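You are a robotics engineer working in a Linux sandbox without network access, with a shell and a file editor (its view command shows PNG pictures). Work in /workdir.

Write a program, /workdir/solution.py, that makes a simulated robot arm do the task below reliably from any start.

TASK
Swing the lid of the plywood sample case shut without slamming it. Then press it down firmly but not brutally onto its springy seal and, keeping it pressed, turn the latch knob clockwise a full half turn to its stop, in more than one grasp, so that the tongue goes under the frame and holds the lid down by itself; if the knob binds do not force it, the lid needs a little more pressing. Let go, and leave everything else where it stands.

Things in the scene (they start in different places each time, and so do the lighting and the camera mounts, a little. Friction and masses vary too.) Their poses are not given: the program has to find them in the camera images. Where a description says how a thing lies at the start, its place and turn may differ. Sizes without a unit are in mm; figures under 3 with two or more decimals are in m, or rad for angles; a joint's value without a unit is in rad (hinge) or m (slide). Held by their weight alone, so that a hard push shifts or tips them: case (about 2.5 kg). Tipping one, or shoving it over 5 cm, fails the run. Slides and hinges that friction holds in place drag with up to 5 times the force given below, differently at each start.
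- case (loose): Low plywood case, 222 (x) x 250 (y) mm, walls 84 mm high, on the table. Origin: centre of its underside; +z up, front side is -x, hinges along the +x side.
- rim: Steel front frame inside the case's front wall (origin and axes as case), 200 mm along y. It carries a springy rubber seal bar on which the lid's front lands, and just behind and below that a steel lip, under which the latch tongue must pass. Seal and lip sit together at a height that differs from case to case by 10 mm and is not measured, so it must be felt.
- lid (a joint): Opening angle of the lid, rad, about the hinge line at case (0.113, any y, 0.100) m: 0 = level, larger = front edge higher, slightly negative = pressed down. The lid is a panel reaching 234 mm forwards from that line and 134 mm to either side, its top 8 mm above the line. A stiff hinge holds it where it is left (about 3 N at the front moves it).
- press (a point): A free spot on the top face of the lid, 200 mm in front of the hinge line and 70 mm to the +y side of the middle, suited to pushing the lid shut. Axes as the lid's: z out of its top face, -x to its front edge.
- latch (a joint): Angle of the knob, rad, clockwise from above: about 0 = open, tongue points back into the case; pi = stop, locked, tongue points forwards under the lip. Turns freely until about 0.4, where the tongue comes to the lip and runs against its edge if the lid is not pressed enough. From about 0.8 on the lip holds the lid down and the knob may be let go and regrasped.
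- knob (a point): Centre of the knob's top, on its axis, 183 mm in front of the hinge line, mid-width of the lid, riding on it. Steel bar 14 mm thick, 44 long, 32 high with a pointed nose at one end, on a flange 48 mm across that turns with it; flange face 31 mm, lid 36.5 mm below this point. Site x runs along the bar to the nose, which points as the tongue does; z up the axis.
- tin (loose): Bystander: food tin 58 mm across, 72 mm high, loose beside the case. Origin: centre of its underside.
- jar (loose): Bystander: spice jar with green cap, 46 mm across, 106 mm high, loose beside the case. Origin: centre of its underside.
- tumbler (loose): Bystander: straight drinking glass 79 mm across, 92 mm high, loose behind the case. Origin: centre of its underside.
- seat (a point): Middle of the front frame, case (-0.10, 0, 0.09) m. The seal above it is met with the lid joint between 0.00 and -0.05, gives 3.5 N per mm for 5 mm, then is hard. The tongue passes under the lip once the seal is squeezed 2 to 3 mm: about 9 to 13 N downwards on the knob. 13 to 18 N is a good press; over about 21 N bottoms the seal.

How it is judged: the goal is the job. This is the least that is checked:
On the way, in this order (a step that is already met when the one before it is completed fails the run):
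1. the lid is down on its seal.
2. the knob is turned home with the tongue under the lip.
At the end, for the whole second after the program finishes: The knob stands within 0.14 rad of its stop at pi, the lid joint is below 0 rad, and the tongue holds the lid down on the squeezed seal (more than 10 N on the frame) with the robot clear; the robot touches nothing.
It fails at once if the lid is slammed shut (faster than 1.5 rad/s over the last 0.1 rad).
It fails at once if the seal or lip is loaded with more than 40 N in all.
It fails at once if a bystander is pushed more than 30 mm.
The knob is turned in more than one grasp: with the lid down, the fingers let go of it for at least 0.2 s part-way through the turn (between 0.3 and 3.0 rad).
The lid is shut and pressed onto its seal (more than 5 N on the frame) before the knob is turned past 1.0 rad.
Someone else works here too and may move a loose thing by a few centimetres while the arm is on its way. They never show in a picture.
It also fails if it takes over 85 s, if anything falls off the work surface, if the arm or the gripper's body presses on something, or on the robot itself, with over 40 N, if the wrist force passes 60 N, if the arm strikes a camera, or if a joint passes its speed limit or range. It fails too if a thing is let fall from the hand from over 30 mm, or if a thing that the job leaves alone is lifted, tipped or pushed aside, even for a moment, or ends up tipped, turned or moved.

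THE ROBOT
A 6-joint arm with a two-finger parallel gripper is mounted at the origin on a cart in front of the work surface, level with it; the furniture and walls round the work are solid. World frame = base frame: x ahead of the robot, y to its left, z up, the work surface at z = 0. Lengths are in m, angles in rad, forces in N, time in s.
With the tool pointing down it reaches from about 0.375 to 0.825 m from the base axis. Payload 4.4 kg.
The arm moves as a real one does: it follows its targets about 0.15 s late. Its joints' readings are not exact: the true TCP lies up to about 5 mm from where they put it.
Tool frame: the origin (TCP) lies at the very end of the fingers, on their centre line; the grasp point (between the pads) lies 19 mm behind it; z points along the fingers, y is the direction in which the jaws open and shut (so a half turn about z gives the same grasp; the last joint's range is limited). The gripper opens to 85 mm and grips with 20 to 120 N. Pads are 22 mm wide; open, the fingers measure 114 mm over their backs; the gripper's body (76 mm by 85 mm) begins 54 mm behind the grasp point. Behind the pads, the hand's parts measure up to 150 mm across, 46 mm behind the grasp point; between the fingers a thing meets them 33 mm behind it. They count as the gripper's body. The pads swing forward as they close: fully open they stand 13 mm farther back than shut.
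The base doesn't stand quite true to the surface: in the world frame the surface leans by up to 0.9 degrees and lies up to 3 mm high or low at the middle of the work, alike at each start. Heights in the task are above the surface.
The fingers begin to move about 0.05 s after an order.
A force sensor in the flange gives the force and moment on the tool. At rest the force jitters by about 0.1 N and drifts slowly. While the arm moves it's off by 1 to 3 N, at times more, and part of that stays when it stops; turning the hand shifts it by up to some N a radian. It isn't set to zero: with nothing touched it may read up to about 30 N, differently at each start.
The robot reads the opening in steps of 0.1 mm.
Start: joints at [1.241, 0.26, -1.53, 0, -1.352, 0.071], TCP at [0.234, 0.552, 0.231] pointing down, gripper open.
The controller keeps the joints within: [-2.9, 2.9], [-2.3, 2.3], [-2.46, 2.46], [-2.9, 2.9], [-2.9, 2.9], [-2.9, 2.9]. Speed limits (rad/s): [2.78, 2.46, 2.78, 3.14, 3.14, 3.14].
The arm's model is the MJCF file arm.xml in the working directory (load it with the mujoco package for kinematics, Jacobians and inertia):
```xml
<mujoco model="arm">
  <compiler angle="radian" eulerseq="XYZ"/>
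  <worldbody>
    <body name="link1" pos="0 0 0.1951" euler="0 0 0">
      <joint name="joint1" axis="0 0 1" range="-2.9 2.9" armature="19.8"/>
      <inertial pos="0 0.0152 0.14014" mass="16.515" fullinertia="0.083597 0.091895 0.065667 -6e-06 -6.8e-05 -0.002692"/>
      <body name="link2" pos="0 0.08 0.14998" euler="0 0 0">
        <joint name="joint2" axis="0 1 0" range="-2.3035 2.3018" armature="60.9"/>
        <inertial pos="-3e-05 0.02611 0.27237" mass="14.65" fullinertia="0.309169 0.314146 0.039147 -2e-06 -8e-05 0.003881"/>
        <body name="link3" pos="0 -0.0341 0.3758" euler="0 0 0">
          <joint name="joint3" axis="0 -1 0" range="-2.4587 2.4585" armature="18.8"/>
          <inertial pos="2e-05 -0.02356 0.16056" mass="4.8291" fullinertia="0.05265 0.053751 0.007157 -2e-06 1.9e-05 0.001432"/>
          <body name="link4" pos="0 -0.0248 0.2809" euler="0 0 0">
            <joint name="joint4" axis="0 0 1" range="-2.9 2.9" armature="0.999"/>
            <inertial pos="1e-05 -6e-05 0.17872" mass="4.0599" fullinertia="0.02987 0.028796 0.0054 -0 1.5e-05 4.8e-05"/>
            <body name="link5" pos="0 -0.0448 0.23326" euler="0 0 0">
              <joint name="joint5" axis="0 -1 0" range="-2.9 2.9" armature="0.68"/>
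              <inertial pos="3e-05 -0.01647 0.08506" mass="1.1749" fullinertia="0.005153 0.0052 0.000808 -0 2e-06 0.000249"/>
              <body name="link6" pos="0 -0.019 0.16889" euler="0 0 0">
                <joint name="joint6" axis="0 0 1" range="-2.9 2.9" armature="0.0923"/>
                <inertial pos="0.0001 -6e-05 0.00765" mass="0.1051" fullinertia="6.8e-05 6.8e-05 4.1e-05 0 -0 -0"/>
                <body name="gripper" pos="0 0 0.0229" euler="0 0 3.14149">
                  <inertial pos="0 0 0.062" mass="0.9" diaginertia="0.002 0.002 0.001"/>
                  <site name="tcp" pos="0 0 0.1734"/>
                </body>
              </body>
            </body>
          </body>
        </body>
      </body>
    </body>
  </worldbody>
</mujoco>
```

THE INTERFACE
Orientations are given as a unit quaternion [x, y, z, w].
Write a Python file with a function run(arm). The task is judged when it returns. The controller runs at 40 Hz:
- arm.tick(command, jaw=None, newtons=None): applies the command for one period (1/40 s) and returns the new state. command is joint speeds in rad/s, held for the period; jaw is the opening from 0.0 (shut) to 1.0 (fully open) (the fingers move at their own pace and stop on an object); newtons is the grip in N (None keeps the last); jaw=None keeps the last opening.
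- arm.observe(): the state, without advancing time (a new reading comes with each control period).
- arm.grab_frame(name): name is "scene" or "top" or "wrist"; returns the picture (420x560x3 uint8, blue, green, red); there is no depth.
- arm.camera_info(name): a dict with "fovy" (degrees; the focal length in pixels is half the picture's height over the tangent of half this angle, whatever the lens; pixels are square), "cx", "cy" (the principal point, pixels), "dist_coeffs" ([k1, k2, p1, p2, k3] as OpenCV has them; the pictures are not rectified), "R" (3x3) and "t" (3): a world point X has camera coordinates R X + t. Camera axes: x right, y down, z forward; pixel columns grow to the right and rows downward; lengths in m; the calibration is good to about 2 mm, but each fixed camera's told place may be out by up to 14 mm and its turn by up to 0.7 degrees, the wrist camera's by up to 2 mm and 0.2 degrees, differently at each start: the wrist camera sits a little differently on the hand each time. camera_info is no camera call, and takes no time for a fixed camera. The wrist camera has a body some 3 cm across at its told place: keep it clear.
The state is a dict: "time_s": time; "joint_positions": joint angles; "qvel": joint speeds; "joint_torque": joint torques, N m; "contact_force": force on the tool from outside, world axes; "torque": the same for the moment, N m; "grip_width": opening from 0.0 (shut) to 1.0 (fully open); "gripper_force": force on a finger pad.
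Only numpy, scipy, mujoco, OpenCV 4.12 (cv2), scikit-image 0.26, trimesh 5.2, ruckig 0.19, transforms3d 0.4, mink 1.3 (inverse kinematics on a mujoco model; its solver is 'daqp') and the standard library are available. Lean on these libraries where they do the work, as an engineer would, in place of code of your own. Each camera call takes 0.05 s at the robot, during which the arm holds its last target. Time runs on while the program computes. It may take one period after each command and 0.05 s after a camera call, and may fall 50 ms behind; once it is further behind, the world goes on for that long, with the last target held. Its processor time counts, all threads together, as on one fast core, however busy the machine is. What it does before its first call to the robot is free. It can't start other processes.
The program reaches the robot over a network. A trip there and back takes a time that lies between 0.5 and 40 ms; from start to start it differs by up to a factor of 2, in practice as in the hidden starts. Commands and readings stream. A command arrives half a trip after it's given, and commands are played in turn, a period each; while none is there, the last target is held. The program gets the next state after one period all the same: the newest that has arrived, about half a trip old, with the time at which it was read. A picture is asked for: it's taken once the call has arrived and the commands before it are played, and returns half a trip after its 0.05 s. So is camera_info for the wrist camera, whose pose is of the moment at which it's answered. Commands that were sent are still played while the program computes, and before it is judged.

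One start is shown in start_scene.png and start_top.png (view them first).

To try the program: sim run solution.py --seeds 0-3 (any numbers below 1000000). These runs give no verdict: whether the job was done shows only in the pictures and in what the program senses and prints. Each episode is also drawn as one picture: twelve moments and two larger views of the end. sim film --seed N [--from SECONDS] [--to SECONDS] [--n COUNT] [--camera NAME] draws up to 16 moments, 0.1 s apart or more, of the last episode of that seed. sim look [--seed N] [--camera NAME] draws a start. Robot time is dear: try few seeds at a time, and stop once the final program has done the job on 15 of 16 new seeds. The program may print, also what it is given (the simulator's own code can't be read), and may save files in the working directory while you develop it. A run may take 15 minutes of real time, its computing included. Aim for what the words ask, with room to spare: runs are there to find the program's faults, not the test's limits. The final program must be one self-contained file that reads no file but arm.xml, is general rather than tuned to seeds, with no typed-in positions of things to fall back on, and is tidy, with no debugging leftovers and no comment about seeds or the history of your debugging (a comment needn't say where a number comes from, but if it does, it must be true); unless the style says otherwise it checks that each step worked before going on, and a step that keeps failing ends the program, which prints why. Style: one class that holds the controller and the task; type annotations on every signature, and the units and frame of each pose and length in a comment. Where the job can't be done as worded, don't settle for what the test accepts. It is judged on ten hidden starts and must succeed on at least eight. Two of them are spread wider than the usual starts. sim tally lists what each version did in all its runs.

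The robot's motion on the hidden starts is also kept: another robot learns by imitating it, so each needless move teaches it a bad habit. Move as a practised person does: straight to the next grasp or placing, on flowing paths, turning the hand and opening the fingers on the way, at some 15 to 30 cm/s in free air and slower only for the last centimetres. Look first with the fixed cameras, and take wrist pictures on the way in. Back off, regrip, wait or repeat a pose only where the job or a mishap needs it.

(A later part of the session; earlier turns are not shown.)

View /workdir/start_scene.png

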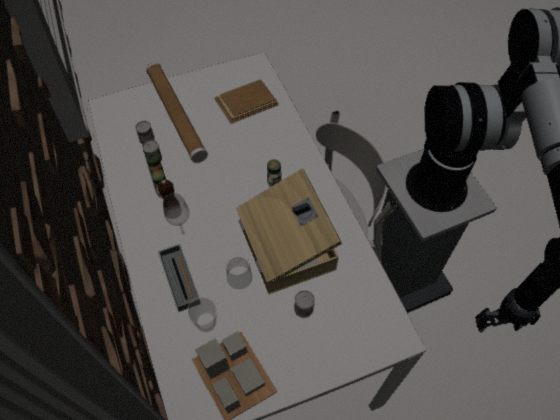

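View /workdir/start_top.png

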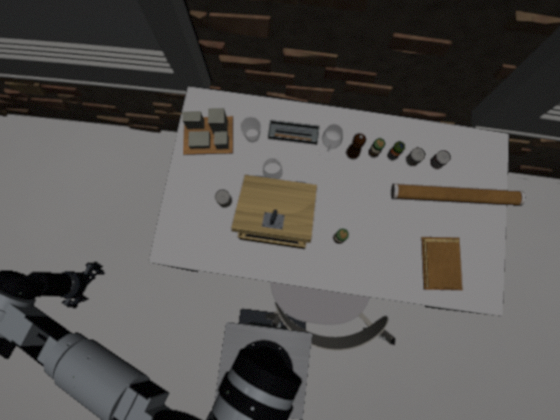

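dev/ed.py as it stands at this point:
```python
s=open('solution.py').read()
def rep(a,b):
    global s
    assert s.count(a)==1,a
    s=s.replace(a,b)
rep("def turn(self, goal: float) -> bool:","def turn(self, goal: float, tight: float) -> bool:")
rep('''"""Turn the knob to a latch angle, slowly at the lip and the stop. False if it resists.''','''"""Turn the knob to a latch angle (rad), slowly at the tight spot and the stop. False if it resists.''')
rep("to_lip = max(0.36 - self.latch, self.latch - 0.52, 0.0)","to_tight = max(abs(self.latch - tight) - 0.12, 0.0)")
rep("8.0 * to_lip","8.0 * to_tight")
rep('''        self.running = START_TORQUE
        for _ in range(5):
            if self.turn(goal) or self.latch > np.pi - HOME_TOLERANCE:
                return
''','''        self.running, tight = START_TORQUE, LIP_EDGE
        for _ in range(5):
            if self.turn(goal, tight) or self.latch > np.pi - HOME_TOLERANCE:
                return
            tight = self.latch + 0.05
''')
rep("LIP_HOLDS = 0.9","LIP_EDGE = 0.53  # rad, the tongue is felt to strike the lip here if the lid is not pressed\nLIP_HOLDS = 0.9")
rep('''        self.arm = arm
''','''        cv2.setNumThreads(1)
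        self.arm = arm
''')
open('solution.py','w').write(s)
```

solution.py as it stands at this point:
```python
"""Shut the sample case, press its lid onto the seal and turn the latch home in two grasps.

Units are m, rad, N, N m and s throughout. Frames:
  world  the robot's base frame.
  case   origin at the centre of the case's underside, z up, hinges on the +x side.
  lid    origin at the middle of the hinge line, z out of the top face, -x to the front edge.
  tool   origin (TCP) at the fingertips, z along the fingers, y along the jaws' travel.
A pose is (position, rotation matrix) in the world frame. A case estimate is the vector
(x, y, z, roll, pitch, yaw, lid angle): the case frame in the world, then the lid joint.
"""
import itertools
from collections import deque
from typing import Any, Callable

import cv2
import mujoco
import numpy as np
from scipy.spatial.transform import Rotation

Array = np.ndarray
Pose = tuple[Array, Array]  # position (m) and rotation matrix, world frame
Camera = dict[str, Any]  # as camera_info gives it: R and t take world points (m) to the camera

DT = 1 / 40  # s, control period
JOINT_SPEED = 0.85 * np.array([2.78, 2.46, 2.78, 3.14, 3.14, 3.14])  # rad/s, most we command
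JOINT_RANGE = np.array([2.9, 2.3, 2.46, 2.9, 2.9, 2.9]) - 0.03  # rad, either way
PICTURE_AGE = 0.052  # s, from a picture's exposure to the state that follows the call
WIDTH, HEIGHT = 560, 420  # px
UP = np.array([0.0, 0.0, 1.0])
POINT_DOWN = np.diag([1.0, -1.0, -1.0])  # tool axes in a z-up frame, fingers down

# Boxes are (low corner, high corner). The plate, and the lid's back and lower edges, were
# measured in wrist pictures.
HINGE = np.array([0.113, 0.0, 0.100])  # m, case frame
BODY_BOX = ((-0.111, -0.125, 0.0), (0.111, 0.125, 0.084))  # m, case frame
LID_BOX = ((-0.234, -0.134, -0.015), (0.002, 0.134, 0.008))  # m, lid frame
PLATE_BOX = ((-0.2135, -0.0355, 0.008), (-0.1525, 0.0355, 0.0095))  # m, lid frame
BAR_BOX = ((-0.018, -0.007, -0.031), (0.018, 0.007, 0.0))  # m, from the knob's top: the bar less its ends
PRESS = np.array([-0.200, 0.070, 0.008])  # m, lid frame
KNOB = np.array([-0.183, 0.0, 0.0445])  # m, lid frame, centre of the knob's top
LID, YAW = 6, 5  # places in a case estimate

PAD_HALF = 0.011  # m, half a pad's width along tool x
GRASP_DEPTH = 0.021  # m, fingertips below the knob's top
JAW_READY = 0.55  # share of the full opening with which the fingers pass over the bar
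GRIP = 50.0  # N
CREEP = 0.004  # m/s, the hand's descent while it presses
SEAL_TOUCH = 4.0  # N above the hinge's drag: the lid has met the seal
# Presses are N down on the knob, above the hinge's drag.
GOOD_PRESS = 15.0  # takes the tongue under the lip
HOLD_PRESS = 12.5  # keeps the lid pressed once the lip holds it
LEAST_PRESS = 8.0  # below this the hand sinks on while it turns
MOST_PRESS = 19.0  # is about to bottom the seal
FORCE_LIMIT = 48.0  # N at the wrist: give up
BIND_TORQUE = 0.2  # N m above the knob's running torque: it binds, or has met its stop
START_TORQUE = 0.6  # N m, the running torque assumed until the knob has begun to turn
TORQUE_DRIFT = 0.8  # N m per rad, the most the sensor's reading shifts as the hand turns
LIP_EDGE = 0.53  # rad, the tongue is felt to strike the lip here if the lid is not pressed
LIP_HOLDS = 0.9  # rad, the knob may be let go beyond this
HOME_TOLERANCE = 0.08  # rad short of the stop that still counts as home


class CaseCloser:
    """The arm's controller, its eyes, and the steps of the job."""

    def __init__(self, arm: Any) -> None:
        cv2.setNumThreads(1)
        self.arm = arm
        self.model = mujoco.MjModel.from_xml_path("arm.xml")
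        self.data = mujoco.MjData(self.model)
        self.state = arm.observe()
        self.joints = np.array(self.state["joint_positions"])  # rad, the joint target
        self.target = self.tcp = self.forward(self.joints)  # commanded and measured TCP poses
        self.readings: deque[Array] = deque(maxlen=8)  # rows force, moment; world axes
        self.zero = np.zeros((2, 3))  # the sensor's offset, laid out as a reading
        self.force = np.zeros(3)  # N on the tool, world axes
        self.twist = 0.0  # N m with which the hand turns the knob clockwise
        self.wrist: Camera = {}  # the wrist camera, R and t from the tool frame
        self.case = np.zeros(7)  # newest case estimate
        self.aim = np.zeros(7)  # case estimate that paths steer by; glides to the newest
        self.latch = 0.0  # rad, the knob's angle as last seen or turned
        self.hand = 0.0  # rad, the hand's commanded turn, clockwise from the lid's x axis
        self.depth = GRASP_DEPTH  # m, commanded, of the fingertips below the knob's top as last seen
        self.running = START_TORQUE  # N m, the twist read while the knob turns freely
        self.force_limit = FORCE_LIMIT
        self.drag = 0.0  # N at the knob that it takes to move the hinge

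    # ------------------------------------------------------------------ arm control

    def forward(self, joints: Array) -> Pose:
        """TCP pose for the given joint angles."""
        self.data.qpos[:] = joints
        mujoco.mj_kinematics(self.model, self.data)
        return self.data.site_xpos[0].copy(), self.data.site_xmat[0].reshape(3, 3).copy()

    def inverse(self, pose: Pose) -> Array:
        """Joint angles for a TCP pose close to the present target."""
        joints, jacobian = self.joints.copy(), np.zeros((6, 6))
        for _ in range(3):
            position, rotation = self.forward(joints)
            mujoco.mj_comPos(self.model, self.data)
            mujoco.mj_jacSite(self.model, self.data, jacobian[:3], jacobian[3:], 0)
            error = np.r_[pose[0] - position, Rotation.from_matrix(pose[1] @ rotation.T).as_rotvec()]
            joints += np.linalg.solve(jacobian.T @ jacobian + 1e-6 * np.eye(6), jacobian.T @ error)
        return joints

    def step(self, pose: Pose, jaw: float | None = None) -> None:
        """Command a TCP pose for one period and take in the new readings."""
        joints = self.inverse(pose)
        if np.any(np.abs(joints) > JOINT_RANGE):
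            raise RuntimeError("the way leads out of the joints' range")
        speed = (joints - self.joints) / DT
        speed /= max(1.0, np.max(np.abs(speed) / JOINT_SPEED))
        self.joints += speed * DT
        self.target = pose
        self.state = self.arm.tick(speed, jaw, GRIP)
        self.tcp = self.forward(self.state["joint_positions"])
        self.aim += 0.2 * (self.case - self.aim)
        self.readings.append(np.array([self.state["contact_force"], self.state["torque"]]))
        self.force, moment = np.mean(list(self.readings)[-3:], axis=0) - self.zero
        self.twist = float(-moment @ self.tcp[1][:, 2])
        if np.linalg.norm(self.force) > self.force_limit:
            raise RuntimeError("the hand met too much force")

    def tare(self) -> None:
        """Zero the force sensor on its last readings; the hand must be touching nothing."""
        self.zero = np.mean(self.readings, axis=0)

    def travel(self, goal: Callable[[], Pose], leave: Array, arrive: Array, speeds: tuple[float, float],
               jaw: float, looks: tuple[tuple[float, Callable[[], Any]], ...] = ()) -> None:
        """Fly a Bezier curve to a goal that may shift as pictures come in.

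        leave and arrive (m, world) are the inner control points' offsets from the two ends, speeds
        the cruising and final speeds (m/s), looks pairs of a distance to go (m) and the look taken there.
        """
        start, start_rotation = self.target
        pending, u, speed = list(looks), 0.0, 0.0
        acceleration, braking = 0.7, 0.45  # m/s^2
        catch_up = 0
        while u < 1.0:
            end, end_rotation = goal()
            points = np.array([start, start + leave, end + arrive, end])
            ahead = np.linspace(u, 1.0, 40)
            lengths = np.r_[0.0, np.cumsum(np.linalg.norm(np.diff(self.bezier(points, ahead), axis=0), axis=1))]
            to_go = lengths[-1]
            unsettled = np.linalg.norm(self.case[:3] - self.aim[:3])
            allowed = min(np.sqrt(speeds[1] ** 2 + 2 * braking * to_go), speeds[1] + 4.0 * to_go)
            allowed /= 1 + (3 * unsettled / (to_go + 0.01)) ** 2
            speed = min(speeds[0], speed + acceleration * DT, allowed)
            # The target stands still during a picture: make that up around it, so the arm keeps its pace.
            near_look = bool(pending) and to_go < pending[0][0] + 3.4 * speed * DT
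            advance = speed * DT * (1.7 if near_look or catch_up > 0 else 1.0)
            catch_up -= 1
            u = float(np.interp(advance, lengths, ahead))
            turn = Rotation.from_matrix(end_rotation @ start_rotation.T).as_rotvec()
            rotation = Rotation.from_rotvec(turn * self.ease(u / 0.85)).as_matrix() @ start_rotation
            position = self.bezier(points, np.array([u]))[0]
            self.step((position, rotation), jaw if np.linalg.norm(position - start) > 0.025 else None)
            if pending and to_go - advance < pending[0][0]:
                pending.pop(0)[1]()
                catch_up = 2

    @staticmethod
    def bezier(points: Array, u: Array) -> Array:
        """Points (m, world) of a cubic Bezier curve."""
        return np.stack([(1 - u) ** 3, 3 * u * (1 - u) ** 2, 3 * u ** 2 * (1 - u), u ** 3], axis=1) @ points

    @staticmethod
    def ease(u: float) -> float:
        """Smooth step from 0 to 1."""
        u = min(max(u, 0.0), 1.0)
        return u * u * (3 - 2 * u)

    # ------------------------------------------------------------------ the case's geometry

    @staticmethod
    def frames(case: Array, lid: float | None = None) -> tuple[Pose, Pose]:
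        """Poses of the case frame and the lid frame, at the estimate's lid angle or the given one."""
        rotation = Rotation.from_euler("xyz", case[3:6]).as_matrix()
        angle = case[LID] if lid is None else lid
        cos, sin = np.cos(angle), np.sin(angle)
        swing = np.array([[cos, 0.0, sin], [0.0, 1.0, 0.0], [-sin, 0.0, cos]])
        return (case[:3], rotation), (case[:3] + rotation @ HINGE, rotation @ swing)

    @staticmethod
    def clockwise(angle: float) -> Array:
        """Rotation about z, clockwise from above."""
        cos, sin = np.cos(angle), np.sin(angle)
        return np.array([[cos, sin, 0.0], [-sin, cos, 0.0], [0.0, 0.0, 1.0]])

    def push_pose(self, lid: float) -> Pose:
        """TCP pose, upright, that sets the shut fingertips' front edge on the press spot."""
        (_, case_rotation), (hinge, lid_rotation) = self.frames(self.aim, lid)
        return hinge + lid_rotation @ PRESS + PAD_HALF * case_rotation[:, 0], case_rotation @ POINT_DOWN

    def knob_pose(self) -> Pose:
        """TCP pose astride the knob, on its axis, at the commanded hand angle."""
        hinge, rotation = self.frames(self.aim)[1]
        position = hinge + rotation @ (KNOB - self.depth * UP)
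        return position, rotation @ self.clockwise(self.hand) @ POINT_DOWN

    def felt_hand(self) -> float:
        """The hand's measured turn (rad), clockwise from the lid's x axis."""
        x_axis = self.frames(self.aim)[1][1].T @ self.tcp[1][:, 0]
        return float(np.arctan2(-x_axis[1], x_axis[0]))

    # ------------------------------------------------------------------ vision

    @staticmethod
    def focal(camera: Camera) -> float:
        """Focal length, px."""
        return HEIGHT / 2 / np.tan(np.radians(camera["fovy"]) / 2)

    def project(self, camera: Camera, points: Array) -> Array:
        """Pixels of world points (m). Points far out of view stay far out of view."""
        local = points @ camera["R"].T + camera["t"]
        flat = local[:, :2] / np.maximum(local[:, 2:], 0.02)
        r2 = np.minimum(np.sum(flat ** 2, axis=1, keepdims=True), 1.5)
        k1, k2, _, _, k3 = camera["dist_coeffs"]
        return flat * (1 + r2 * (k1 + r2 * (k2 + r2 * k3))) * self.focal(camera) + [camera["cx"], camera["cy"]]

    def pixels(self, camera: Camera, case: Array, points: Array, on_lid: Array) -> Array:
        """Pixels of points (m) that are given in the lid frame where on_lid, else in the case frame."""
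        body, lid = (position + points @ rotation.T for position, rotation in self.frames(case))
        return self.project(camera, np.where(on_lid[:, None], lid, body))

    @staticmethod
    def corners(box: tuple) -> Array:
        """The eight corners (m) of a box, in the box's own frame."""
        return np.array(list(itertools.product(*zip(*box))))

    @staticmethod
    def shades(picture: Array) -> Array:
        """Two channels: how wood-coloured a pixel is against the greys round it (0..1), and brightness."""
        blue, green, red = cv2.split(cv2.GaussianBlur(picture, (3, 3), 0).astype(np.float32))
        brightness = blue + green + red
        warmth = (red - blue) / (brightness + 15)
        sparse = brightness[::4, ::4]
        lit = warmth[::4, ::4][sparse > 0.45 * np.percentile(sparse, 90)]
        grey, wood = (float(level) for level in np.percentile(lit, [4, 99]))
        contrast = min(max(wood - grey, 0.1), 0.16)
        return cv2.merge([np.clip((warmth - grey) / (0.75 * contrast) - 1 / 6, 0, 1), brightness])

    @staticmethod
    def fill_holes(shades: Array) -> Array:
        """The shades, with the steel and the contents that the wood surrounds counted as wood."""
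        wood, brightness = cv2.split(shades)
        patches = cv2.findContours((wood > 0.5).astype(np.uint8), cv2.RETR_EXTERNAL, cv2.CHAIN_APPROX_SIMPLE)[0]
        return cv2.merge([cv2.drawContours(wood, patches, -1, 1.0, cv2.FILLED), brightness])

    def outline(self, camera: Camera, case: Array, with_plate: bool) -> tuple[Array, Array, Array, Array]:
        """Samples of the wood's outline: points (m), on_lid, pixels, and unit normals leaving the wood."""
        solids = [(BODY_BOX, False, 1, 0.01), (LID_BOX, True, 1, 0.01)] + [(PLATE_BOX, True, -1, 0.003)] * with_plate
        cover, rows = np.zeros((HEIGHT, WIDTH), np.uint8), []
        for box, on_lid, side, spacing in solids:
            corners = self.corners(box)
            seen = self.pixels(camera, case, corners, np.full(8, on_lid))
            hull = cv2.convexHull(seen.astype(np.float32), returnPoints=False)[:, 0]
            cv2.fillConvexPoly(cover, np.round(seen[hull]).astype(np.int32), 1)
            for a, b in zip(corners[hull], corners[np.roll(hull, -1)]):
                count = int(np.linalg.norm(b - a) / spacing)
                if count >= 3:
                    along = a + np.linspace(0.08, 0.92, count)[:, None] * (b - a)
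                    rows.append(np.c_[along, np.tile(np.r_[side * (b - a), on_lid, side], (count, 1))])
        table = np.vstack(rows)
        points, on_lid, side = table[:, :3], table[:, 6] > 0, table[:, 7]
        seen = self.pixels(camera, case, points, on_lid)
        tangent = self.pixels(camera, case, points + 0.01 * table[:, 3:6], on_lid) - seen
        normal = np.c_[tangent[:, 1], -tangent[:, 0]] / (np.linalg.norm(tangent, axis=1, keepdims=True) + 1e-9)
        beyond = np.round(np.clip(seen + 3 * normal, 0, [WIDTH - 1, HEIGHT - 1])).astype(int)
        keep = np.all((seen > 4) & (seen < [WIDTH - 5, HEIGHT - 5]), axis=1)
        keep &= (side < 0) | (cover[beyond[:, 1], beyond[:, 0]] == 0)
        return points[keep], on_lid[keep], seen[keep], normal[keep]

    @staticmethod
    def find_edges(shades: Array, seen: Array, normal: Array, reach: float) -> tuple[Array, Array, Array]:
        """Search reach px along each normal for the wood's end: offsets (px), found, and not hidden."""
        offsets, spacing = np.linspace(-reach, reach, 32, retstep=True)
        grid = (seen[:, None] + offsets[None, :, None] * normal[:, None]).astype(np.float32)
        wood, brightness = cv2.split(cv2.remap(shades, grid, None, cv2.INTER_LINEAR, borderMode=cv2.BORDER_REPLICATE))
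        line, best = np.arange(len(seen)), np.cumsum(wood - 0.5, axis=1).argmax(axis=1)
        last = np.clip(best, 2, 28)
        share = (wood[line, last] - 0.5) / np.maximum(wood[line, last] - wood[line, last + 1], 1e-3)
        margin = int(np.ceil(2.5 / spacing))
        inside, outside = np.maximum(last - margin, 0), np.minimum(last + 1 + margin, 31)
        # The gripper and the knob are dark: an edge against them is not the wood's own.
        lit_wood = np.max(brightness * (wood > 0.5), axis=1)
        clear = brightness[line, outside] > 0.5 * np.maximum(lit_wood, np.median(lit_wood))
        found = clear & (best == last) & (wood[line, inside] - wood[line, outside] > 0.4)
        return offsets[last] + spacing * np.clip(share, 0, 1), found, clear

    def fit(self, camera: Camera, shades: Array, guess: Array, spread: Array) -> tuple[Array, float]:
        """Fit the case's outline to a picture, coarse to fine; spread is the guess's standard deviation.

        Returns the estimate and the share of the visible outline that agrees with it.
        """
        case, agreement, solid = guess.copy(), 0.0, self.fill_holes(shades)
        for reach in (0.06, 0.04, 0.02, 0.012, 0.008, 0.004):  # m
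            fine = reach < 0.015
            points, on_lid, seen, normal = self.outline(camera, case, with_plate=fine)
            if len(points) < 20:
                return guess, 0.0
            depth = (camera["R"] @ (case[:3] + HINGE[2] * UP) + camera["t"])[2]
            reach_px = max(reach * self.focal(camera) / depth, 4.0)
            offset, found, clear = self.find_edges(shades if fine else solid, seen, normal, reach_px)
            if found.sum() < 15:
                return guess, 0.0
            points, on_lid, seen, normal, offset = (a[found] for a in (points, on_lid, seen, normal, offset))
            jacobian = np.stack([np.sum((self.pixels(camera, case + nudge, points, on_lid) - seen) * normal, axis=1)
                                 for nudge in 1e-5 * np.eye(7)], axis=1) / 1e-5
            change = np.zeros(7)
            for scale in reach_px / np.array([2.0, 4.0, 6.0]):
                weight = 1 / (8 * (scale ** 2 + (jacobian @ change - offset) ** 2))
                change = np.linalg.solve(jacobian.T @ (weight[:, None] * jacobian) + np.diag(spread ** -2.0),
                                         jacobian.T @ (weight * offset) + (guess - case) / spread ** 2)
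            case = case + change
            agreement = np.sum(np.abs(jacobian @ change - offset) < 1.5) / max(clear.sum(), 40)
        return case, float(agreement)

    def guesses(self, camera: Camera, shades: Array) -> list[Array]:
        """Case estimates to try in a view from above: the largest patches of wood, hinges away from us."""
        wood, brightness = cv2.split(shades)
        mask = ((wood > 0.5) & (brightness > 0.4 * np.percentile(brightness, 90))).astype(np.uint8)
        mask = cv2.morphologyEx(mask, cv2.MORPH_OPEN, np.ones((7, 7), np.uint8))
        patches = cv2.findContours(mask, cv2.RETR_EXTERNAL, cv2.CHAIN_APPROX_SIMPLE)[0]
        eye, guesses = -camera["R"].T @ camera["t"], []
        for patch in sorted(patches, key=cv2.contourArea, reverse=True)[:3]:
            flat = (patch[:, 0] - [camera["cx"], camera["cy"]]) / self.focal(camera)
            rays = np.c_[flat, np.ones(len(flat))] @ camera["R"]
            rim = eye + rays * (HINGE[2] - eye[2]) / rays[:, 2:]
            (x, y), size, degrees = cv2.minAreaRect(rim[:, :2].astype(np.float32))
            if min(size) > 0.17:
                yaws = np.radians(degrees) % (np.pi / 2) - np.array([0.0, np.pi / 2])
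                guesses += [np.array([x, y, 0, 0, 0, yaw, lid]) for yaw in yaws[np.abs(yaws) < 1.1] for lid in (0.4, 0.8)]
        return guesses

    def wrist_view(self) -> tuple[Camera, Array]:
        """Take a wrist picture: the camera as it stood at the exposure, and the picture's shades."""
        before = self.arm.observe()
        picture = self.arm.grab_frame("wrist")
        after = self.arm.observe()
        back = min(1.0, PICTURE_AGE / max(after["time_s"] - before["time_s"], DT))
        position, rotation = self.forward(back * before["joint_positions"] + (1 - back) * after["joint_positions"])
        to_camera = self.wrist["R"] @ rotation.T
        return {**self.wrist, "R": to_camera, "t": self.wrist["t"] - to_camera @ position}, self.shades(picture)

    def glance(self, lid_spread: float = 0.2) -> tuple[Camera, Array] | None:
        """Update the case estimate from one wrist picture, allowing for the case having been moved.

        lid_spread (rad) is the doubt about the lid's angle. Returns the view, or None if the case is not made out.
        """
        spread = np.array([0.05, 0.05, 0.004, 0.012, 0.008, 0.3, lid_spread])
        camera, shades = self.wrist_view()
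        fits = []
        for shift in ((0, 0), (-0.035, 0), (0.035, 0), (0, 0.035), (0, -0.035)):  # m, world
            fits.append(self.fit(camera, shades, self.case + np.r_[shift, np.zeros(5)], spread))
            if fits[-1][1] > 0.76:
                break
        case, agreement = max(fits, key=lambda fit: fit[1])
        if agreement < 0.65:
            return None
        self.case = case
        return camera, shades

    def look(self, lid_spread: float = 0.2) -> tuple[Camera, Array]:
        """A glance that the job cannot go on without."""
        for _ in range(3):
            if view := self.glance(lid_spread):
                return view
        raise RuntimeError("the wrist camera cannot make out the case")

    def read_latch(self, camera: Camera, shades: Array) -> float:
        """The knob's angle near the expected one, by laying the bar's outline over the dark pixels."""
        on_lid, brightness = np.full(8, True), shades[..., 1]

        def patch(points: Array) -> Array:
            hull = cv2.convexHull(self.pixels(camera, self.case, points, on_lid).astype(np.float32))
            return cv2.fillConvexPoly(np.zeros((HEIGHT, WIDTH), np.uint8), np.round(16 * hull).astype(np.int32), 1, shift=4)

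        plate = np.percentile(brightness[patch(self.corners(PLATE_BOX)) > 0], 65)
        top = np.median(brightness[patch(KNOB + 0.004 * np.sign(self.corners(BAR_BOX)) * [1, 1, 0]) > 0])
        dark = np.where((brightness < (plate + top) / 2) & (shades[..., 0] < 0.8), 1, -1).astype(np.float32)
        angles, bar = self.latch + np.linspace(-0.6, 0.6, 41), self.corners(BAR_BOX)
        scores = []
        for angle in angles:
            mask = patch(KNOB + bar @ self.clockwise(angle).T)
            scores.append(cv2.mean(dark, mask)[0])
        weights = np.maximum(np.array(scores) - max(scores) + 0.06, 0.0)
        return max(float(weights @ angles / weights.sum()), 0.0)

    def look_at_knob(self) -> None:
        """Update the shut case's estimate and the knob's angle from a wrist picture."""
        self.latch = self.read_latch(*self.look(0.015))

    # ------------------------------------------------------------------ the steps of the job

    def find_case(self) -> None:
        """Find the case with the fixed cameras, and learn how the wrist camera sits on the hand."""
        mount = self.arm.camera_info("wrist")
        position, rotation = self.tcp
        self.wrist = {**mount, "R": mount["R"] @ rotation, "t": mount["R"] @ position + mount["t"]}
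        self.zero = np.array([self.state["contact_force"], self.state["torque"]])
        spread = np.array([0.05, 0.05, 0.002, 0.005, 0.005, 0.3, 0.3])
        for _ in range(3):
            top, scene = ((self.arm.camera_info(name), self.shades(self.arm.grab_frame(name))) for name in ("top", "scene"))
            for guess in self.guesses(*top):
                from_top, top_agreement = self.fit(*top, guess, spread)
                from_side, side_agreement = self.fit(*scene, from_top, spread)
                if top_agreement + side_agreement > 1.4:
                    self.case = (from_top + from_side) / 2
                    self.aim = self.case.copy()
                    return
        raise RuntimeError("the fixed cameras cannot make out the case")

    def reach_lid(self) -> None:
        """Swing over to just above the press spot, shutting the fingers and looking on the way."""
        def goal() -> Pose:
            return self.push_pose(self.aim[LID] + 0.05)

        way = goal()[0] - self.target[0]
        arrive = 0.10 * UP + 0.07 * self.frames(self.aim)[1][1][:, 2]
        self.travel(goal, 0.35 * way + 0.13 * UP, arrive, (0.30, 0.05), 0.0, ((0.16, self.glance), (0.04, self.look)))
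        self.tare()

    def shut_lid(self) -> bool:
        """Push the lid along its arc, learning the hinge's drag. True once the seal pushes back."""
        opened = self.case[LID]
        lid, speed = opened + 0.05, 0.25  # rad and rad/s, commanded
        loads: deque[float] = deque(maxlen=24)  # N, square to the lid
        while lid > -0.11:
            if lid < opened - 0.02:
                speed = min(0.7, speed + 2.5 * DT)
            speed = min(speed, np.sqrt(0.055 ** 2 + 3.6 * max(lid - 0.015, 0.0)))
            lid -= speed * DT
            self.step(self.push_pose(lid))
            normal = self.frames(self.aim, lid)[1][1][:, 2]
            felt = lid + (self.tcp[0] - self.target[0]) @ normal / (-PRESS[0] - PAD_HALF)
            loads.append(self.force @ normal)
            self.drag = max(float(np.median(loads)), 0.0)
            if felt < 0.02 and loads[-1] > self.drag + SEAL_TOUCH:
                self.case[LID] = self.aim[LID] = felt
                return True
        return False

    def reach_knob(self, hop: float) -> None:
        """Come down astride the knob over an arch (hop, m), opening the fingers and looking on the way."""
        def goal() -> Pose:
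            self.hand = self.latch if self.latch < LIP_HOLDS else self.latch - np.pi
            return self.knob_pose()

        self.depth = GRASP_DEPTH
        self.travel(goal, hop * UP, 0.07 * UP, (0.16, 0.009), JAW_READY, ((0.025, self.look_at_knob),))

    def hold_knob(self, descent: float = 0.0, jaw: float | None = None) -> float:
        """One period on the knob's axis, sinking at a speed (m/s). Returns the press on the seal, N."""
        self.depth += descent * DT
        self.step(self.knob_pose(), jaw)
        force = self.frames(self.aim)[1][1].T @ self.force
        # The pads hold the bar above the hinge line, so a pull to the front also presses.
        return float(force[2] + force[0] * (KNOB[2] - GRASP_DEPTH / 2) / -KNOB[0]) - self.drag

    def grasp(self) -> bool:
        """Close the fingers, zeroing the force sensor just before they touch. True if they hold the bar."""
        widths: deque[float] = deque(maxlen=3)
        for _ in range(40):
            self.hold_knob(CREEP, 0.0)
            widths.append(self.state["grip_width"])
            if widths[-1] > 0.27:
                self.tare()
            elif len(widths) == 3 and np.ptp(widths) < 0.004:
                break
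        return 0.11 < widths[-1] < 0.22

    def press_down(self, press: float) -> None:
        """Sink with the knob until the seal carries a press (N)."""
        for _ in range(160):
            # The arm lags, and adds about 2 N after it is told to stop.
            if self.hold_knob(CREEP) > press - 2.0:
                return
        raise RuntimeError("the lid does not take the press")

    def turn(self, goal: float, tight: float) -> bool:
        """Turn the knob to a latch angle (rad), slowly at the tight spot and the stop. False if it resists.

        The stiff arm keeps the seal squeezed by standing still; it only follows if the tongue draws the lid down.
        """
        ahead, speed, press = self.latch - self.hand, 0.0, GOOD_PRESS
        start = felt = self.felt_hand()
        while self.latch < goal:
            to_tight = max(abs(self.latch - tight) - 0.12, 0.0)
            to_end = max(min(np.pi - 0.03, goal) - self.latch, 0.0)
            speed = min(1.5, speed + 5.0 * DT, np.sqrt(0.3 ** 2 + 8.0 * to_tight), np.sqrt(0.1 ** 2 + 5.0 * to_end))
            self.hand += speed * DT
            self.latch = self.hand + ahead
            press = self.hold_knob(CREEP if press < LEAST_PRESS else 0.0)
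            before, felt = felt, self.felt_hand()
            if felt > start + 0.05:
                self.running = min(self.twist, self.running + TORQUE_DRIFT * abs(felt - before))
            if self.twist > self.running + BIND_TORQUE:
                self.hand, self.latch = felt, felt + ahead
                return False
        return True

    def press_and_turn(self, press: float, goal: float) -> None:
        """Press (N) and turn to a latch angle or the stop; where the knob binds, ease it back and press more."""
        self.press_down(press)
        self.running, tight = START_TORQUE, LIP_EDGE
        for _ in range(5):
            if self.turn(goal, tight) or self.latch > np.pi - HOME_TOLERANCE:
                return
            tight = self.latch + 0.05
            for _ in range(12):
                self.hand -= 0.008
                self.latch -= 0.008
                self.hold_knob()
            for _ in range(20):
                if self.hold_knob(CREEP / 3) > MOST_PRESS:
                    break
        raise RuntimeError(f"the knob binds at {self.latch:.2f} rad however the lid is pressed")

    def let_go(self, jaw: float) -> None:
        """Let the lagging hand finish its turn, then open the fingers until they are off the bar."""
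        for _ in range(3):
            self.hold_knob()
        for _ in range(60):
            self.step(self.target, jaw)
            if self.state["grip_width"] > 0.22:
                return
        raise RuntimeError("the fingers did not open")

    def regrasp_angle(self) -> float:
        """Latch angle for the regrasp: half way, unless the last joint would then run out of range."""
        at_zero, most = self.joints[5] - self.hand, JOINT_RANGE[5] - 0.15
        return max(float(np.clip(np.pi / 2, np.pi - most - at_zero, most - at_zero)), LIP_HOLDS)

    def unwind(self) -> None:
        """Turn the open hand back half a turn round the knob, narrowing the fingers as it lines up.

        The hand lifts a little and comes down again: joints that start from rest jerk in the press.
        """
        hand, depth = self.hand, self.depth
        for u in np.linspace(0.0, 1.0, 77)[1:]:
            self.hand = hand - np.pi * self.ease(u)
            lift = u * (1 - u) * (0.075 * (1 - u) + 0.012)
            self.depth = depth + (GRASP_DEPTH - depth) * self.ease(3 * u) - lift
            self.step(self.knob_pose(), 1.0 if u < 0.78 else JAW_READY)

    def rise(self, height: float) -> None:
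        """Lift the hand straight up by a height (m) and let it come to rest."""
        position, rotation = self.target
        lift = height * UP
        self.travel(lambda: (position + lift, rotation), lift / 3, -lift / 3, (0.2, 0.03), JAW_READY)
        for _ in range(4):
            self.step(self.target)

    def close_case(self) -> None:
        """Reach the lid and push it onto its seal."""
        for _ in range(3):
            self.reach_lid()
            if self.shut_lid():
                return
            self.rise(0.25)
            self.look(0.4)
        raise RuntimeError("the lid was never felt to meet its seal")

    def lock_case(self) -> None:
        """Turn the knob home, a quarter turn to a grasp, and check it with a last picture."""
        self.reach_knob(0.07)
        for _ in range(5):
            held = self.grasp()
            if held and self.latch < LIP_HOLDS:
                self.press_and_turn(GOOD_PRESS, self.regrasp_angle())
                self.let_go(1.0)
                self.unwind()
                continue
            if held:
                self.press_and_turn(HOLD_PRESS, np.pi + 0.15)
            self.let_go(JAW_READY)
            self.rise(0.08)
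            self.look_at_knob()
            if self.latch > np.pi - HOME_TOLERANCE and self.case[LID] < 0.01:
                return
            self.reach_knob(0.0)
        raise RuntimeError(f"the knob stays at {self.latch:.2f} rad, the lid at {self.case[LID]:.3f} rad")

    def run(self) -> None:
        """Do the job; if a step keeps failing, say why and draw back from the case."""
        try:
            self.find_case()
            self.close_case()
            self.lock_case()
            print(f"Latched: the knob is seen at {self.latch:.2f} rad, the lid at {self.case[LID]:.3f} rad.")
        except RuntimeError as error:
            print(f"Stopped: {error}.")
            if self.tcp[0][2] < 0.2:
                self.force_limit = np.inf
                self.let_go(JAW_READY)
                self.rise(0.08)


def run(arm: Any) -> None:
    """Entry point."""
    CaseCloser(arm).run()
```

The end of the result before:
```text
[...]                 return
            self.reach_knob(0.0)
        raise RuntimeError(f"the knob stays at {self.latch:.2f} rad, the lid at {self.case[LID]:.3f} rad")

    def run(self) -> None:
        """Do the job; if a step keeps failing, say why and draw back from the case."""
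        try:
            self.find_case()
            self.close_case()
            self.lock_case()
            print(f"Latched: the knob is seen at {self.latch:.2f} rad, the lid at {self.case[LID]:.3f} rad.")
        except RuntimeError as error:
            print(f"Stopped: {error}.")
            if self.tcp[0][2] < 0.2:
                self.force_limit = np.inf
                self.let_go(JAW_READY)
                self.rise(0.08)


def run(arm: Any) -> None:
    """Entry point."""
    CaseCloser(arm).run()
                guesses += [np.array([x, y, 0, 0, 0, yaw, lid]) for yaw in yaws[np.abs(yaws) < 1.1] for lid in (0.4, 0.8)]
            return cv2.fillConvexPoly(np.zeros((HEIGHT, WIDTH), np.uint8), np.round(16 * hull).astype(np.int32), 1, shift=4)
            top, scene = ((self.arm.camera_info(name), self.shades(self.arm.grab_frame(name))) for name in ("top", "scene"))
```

```bash
cd /workdir; cat > dev/ed.py <<'E'
s=open('solution.py').read()
def rep(a,b):
    global s
    assert s.count(a)==1,a
    s=s.replace(a,b)
rep("LID, YAW = 6, 5  # places in a case estimate","LID = 6  # the lid angle's place in a case estimate")
rep("# N m per rad, the most the sensor's reading shifts as the hand turns","# N m per rad allowed for the sensor's reading to shift as the hand turns")
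rep("# rad, the tongue is felt to strike the lip here if the lid is not pressed","# rad, about where the tongue strikes the lip if the lid is not pressed")
rep("self.force_limit = FORCE_LIMIT\n","self.force_limit = FORCE_LIMIT  # N\n")
rep('''                guesses += [np.array([x, y, 0, 0, 0, yaw, lid]) for yaw in yaws[np.abs(yaws) < 1.1] for lid in (0.4, 0.8)]
''','''                for yaw, lid in itertools.product(yaws[np.abs(yaws) < 1.1], (0.4, 0.8)):
                    guesses.append(np.array([x, y, 0.0, 0.0, 0.0, yaw, lid]))
''')
rep("if min(size) > 0.17:","if min(size) > 0.17:  # m")
rep("rim = eye + rays * (HINGE[2] - eye[2]) / rays[:, 2:]","rim = eye + rays * (HINGE[2] - eye[2]) / rays[:, 2:]  # m, world, at the hinge's height")
rep('''            return cv2.fillConvexPoly(np.zeros((HEIGHT, WIDTH), np.uint8), np.round(16 * hull).astype(np.int32), 1, shift=4)
''','''            blank = np.zeros((HEIGHT, WIDTH), np.uint8)
            return cv2.fillConvexPoly(blank, np.round(16 * hull).astype(np.int32), 1, shift=4)
''')
rep('''        def patch(points: Array) -> Array:
''','''        def patch(points: Array) -> Array:
            """Mask of the pixels that eight corners (m, lid frame) span."""
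''')
rep('''        scores = []
        for angle in angles:
            mask = patch(KNOB + bar @ self.clockwise(angle).T)
            scores.append(cv2.mean(dark, mask)[0])
        weights = np.maximum(np.array(scores) - max(scores) + 0.06, 0.0)
''','''        scores = np.array([cv2.mean(dark, patch(KNOB + bar @ self.clockwise(angle).T))[0] for angle in angles])
        weights = np.maximum(scores - scores.max() + 0.06, 0.0)
''')
rep('''            top, scene = ((self.arm.camera_info(name), self.shades(self.arm.grab_frame(name))) for name in ("top", "scene"))
''','''            top, scene = self.fixed_view("top"), self.fixed_view("scene")
''')
rep('''    def wrist_view(''','''    def fixed_view(self, name: str) -> tuple[Camera, Array]:
        """Take a picture with a fixed camera: the camera, and the picture's shades."""
        return self.arm.camera_info(name), self.shades(self.arm.grab_frame(name))

    def wrist_view(''')
rep("0.005, 0.005, 0.3, 0.3])","0.005, 0.005, 0.3, 0.3])  # m and rad, as a case estimate")
rep("0.008, 0.3, lid_spread])","0.008, 0.3, lid_spread])  # m and rad, as a case estimate")
rep('''        solids = [(BODY''','''        # Each solid: its box, whether it rides on the lid, wood inside (1) or outside (-1), sample spacing (m).
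        solids = [(BODY''')
rep("way = goal()[0] - self.target[0]","way = goal()[0] - self.target[0]  # m, world")
rep("self.frames(self.aim)[1][1][:, 2]\n        self.travel","self.frames(self.aim)[1][1][:, 2]  # m, world\n        self.travel")
rep("(-PRESS[0] - PAD_HALF)\n","(-PRESS[0] - PAD_HALF)  # rad, measured\n")
rep("(0.075 * (1 - u) + 0.012)\n","(0.075 * (1 - u) + 0.012)  # m, along the knob's axis\n")
rep("            if self.tcp[0][2] < 0.2:\n","            if self.tcp[0][2] < 0.2:  # m, world: the hand is down at the case\n")
rep("lift = height * UP\n","lift = height * UP  # m, world\n")
rep('''        ahead, speed, press = self.latch - self.hand, 0.0, GOOD_PRESS
''','''        ahead = self.latch - self.hand  # rad by which the knob's angle leads the hand's
        speed, press = 0.0, GOOD_PRESS  # rad/s and N
''')
rep('''        leave and arrive (m, world) are the inner control points' offsets from the two ends, speeds
        the cruising and final speeds (m/s), looks pairs of a distance to go (m) and the look taken there.
''','''        leave and arrive (m, world) are the inner control points' offsets from the two ends, speeds
        the cruising and final speeds (m/s), looks pairs of a distance to go (m) and the look taken there.
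        The fingers go to the jaw opening once the hand is 25 mm clear of its start.
''')
open('solution.py','w').write(s)
E
python dev/ed.py; awk 'length>120' solution.py; sim run solution.py --seeds 200-203; sim run solution.py --seeds 204-207
```

```text
seed 200: ran (15.9 s)
  peaks (forces smoothed over 0.04 s; joint_speed as a share of its limit): {'wrist_N': 29.26, 'joint_speed': 0.78}
  printed:
    Latched: the knob is seen at 3.14 rad, the lid at -0.036 rad.
seed 201: ran (16.55 s)
  peaks (forces smoothed over 0.04 s; joint_speed as a share of its limit): {'wrist_N': 24.96, 'joint_speed': 0.78}
  printed:
    Latched: the knob is seen at 3.13 rad, the lid at -0.025 rad.
seed 202: ran (17.11 s)
  peaks (forces smoothed over 0.04 s; joint_speed as a share of its limit): {'wrist_N': 27.64, 'joint_speed': 0.78}
  printed:
    Latched: the knob is seen at 3.13 rad, the lid at -0.046 rad.
seed 203: ran (16.22 s)
  peaks (forces smoothed over 0.04 s; joint_speed as a share of its limit): {'wrist_N': 25.06, 'joint_speed': 0.78}
  printed:
    Latched: the knob is seen at 3.13 rad, the lid at -0.043 rad.
seed 200 drawn, picture: /workdir/pics/film_43_200.png
seed 201 drawn, picture: /workdir/pics/film_43_201.png
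seed 202 drawn, picture: /workdir/pics/film_43_202.png
seed 203 drawn, picture: /workdir/pics/film_43_203.png
4 run
seed 204: ran (15.75 s)
  peaks (forces smoothed over 0.04 s; joint_speed as a share of its limit): {'wrist_N': 23.61, 'joint_speed': 0.78}
  printed:
    Latched: the knob is seen at 3.13 rad, the lid at -0.021 rad.
seed 205: ran (16.76 s, 0.05 s of it while the program computed)
  peaks (forces smoothed over 0.04 s; joint_speed as a share of its limit): {'wrist_N': 28.78, 'joint_speed': 0.78}
  printed:
    Latched: the knob is seen at 3.12 rad, the lid at -0.040 rad.
seed 206: ran (17.62 s)
  peaks (forces smoothed over 0.04 s; joint_speed as a share of its limit): {'wrist_N': 27.89, 'joint_speed': 0.78}
  printed:
    Latched: the knob is seen at 3.14 rad, the lid at -0.062 rad.
seed 207: ran (17.36 s)
  peaks (forces smoothed over 0.04 s; joint_speed as a share of its limit): {'wrist_N': 26.97, 'joint_speed': 0.78}
  printed:
    Latched: the knob is seen at 3.12 rad, the lid at -0.057 rad.
seed 204 drawn, picture: /workdir/pics/film_47_204.png
seed 205 drawn, picture: /workdir/pics/film_47_205.png
seed 206 drawn, picture: /workdir/pics/film_47_206.png
seed 207 drawn, picture: /workdir/pics/film_47_207.png
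4 run
```

View /workdir/pics/film_47_206.png

```bash
cd /workdir; sim film --seed 206 --from 5.2 --to 8.2 --n 12 --camera wrist
```

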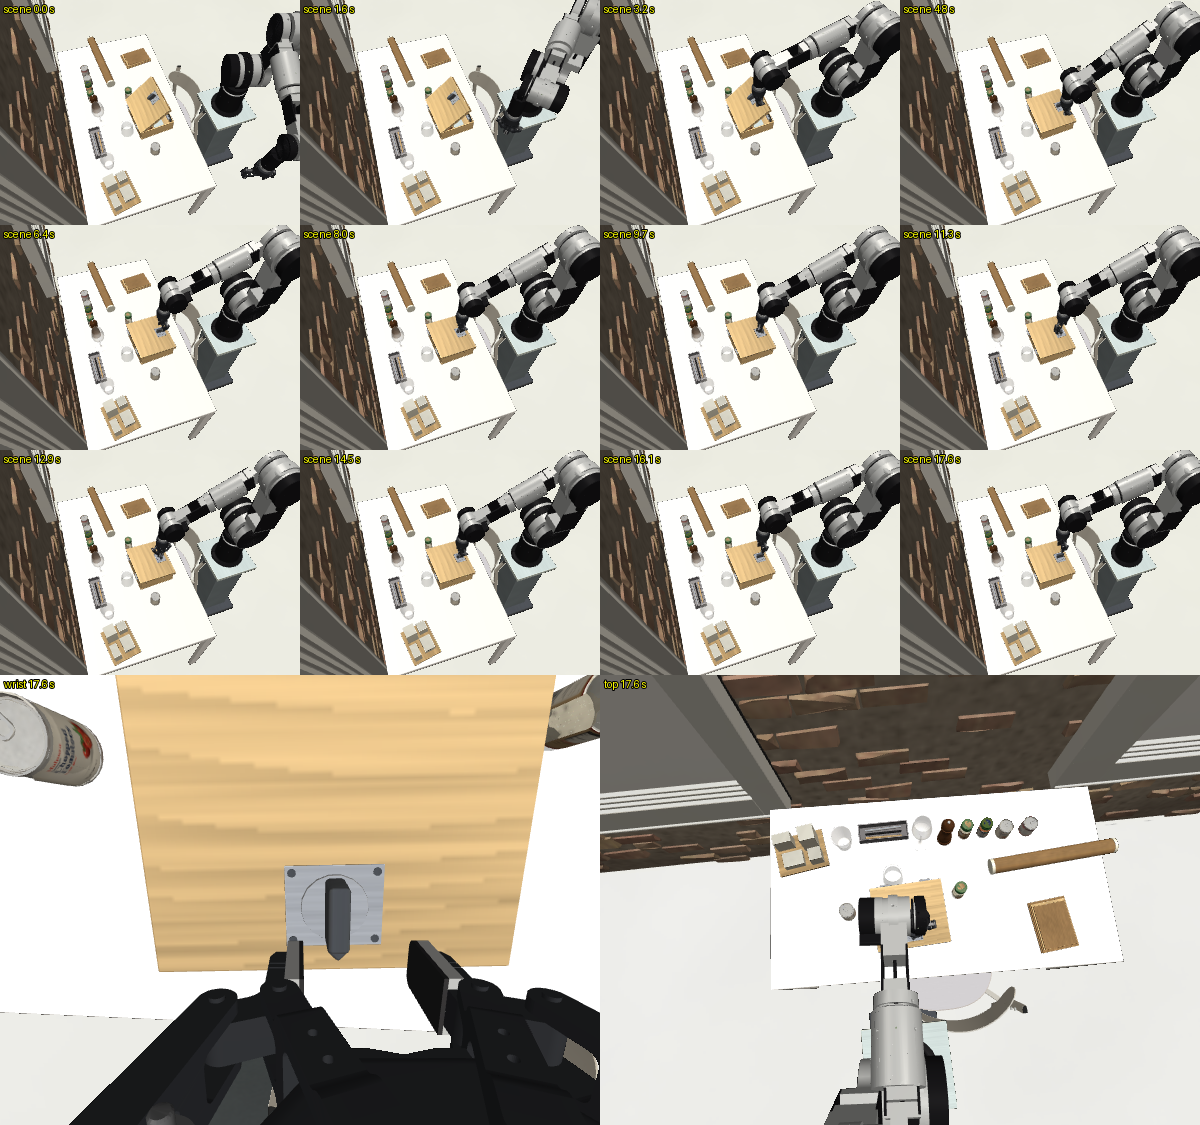

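```text
picture: /workdir/pics/part_0_206.png
```

View /workdir/pics/part_0_206.png

```bash
cd /workdir; sim run solution.py --seeds 208-211 | grep -v -e printed; sim run solution.py --seeds 212-215 | grep -v printed
```

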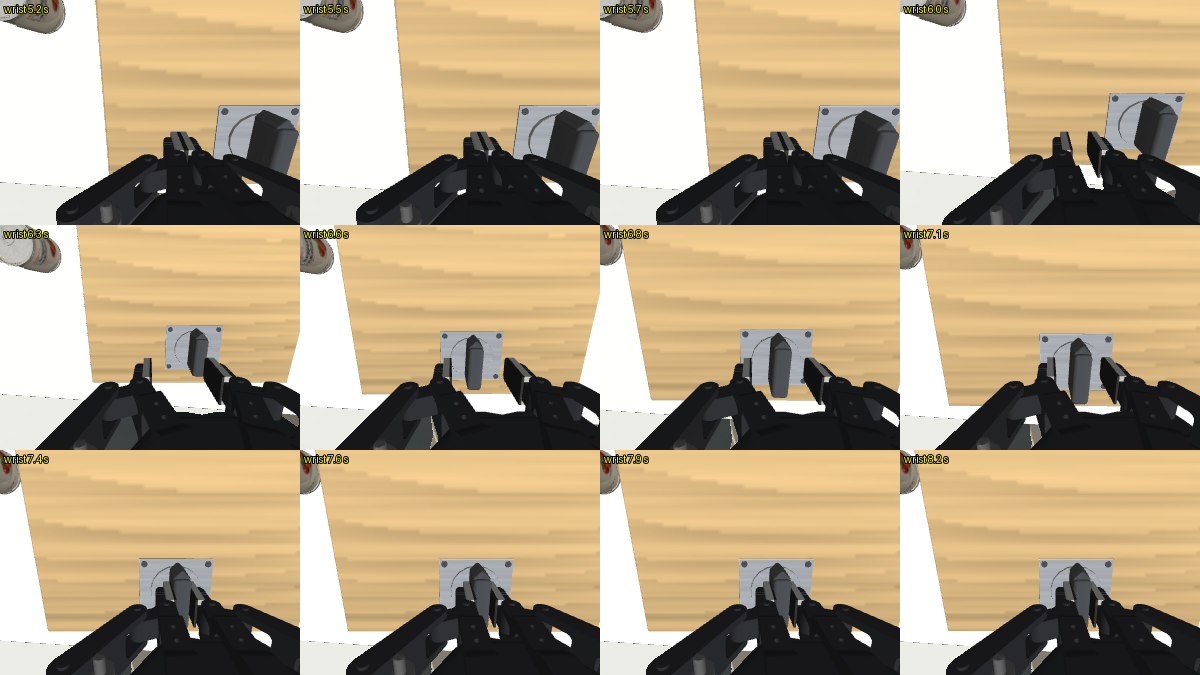

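```text
seed 208: ran (17.27 s)
  peaks (forces smoothed over 0.04 s; joint_speed as a share of its limit): {'wrist_N': 25.57, 'joint_speed': 0.78}
    Latched: the knob is seen at 3.14 rad, the lid at -0.061 rad.
seed 209: ran (16.36 s)
  peaks (forces smoothed over 0.04 s; joint_speed as a share of its limit): {'wrist_N': 25.71, 'joint_speed': 0.78}
    Latched: the knob is seen at 3.13 rad, the lid at -0.057 rad.
seed 210: ran (16.98 s)
  peaks (forces smoothed over 0.04 s; joint_speed as a share of its limit): {'wrist_N': 22.25, 'joint_speed': 0.78}
    Latched: the knob is seen at 3.12 rad, the lid at -0.041 rad.
seed 211: ran (17.37 s)
  peaks (forces smoothed over 0.04 s; joint_speed as a share of its limit): {'wrist_N': 28.47, 'joint_speed': 0.78}
    Latched: the knob is seen at 3.13 rad, the lid at -0.066 rad.
seed 208 drawn, picture: /workdir/pics/film_51_208.png
seed 209 drawn, picture: /workdir/pics/film_51_209.png
seed 210 drawn, picture: /workdir/pics/film_51_210.png
seed 211 drawn, picture: /workdir/pics/film_51_211.png
4 run
seed 212: ran (16.72 s)
  peaks (forces smoothed over 0.04 s; joint_speed as a share of its limit): {'wrist_N': 29.62, 'joint_speed': 0.78}
    Latched: the knob is seen at 3.14 rad, the lid at -0.064 rad.
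seed 213: ran (16.05 s)
  peaks (forces smoothed over 0.04 s; joint_speed as a share of its limit): {'wrist_N': 24.83, 'joint_speed': 0.78}
    Latched: the knob is seen at 3.13 rad, the lid at -0.058 rad.
seed 214: ran (16.9 s)
  peaks (forces smoothed over 0.04 s; joint_speed as a share of its limit): {'wrist_N': 26.71, 'joint_speed': 0.78}
    Latched: the knob is seen at 3.12 rad, the lid at -0.069 rad.
seed 215: ran (17.34 s, 0.07 s of it while the program computed)
  peaks (forces smoothed over 0.04 s; joint_speed as a share of its limit): {'wrist_N': 29.89, 'joint_speed': 0.78}
    Latched: the knob is seen at 3.14 rad, the lid at -0.042 rad.
seed 212 drawn, picture: /workdir/pics/film_55_212.png
seed 213 drawn, picture: /workdir/pics/film_55_213.png
seed 214 drawn, picture: /workdir/pics/film_55_214.png
seed 215 drawn, picture: /workdir/pics/film_55_215.png
4 run
```

```bash
cd /workdir; cat > dev/m.py <<'E'
import cv2,glob,numpy as np
T=[]
for s in range(200,216):
    im=cv2.imread(glob.glob(f'pics/film_*_{s}.png')[0])
    a=im[30:220,50:230];b=im[480:670,950:1130];w=cv2.resize(im[820:1010,245:425],(180,190))
    t=np.hstack([a,b,w]).copy();cv2.putText(t,str(s),(3,15),0,.5,(0,255,255),2);T.append(t)
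cv2.imwrite('dev/o.png',np.vstack([np.hstack(T[i:i+4]) for i in range(0,16,4)]))
E
python dev/m.py; sim tally | tail -8
```

View /workdir/dev/o.png

```text
version 5, dev/dbg.py: 2 runs, on seeds 1-2; peak wrist force 60 N, highest fall 0 mm, largest shift of a thing to be left alone 0 mm
version 6, dev/dbg.py: 2 runs, on seeds 2-3; peak wrist force 47 N, highest fall 0 mm, largest shift of a thing to be left alone 0 mm
version 7, dev/dbg.py: 1 runs, on seeds 3; peak wrist force 27 N, highest fall 0 mm, largest shift of a thing to be left alone 0 mm
version 8, dev/dbg.py: 4 runs, on seeds 4-7; peak wrist force 44 N, highest fall 0 mm, largest shift of a thing to be left alone 0 mm
version 9, dev/dbg.py: 4 runs, on seeds 5-6,8-9; peak wrist force 29 N, highest fall 0 mm, largest shift of a thing to be left alone 0 mm
version 10, dev/dbg.py: 2 runs, on seeds 106,112; peak wrist force 24 N, highest fall 0 mm, largest shift of a thing to be left alone 0 mm
version 11, dev/dbg.py: 1 runs, on seeds 111; peak wrist force 25 N, highest fall 0 mm, largest shift of a thing to be left alone 0 mm
version 12, solution.py as it stands: 16 runs, on seeds 200-215; peak wrist force 30 N, highest fall 0 mm, largest shift of a thing to be left alone 0 mm
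```

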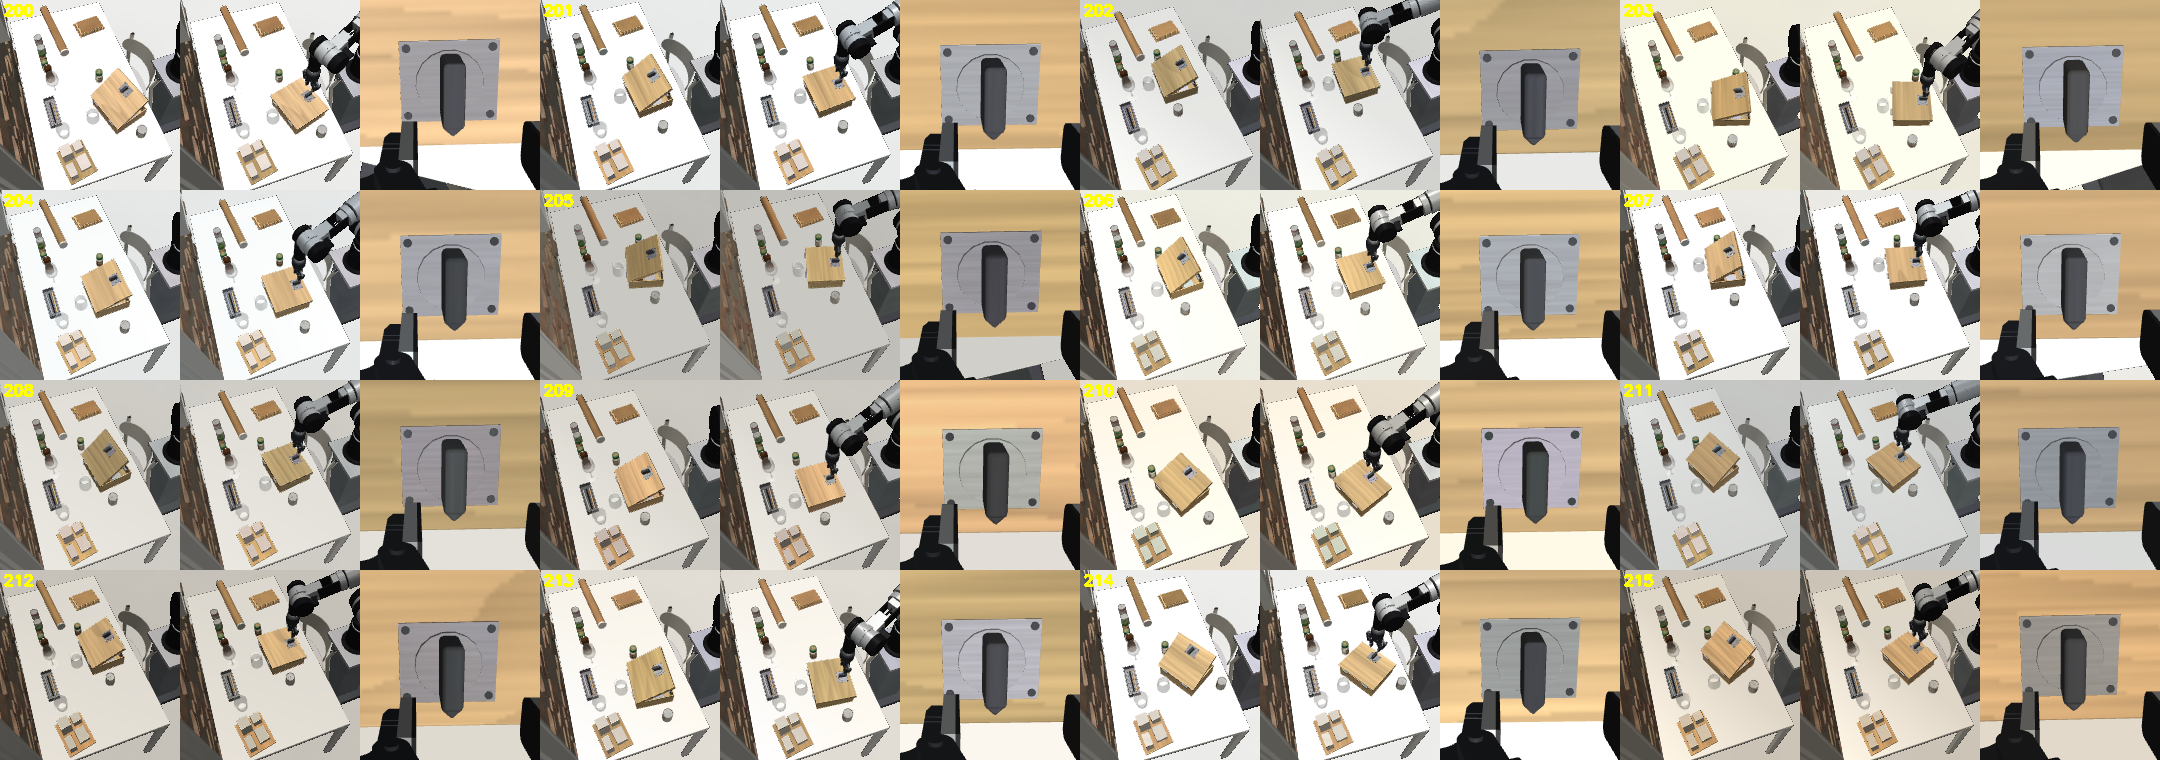

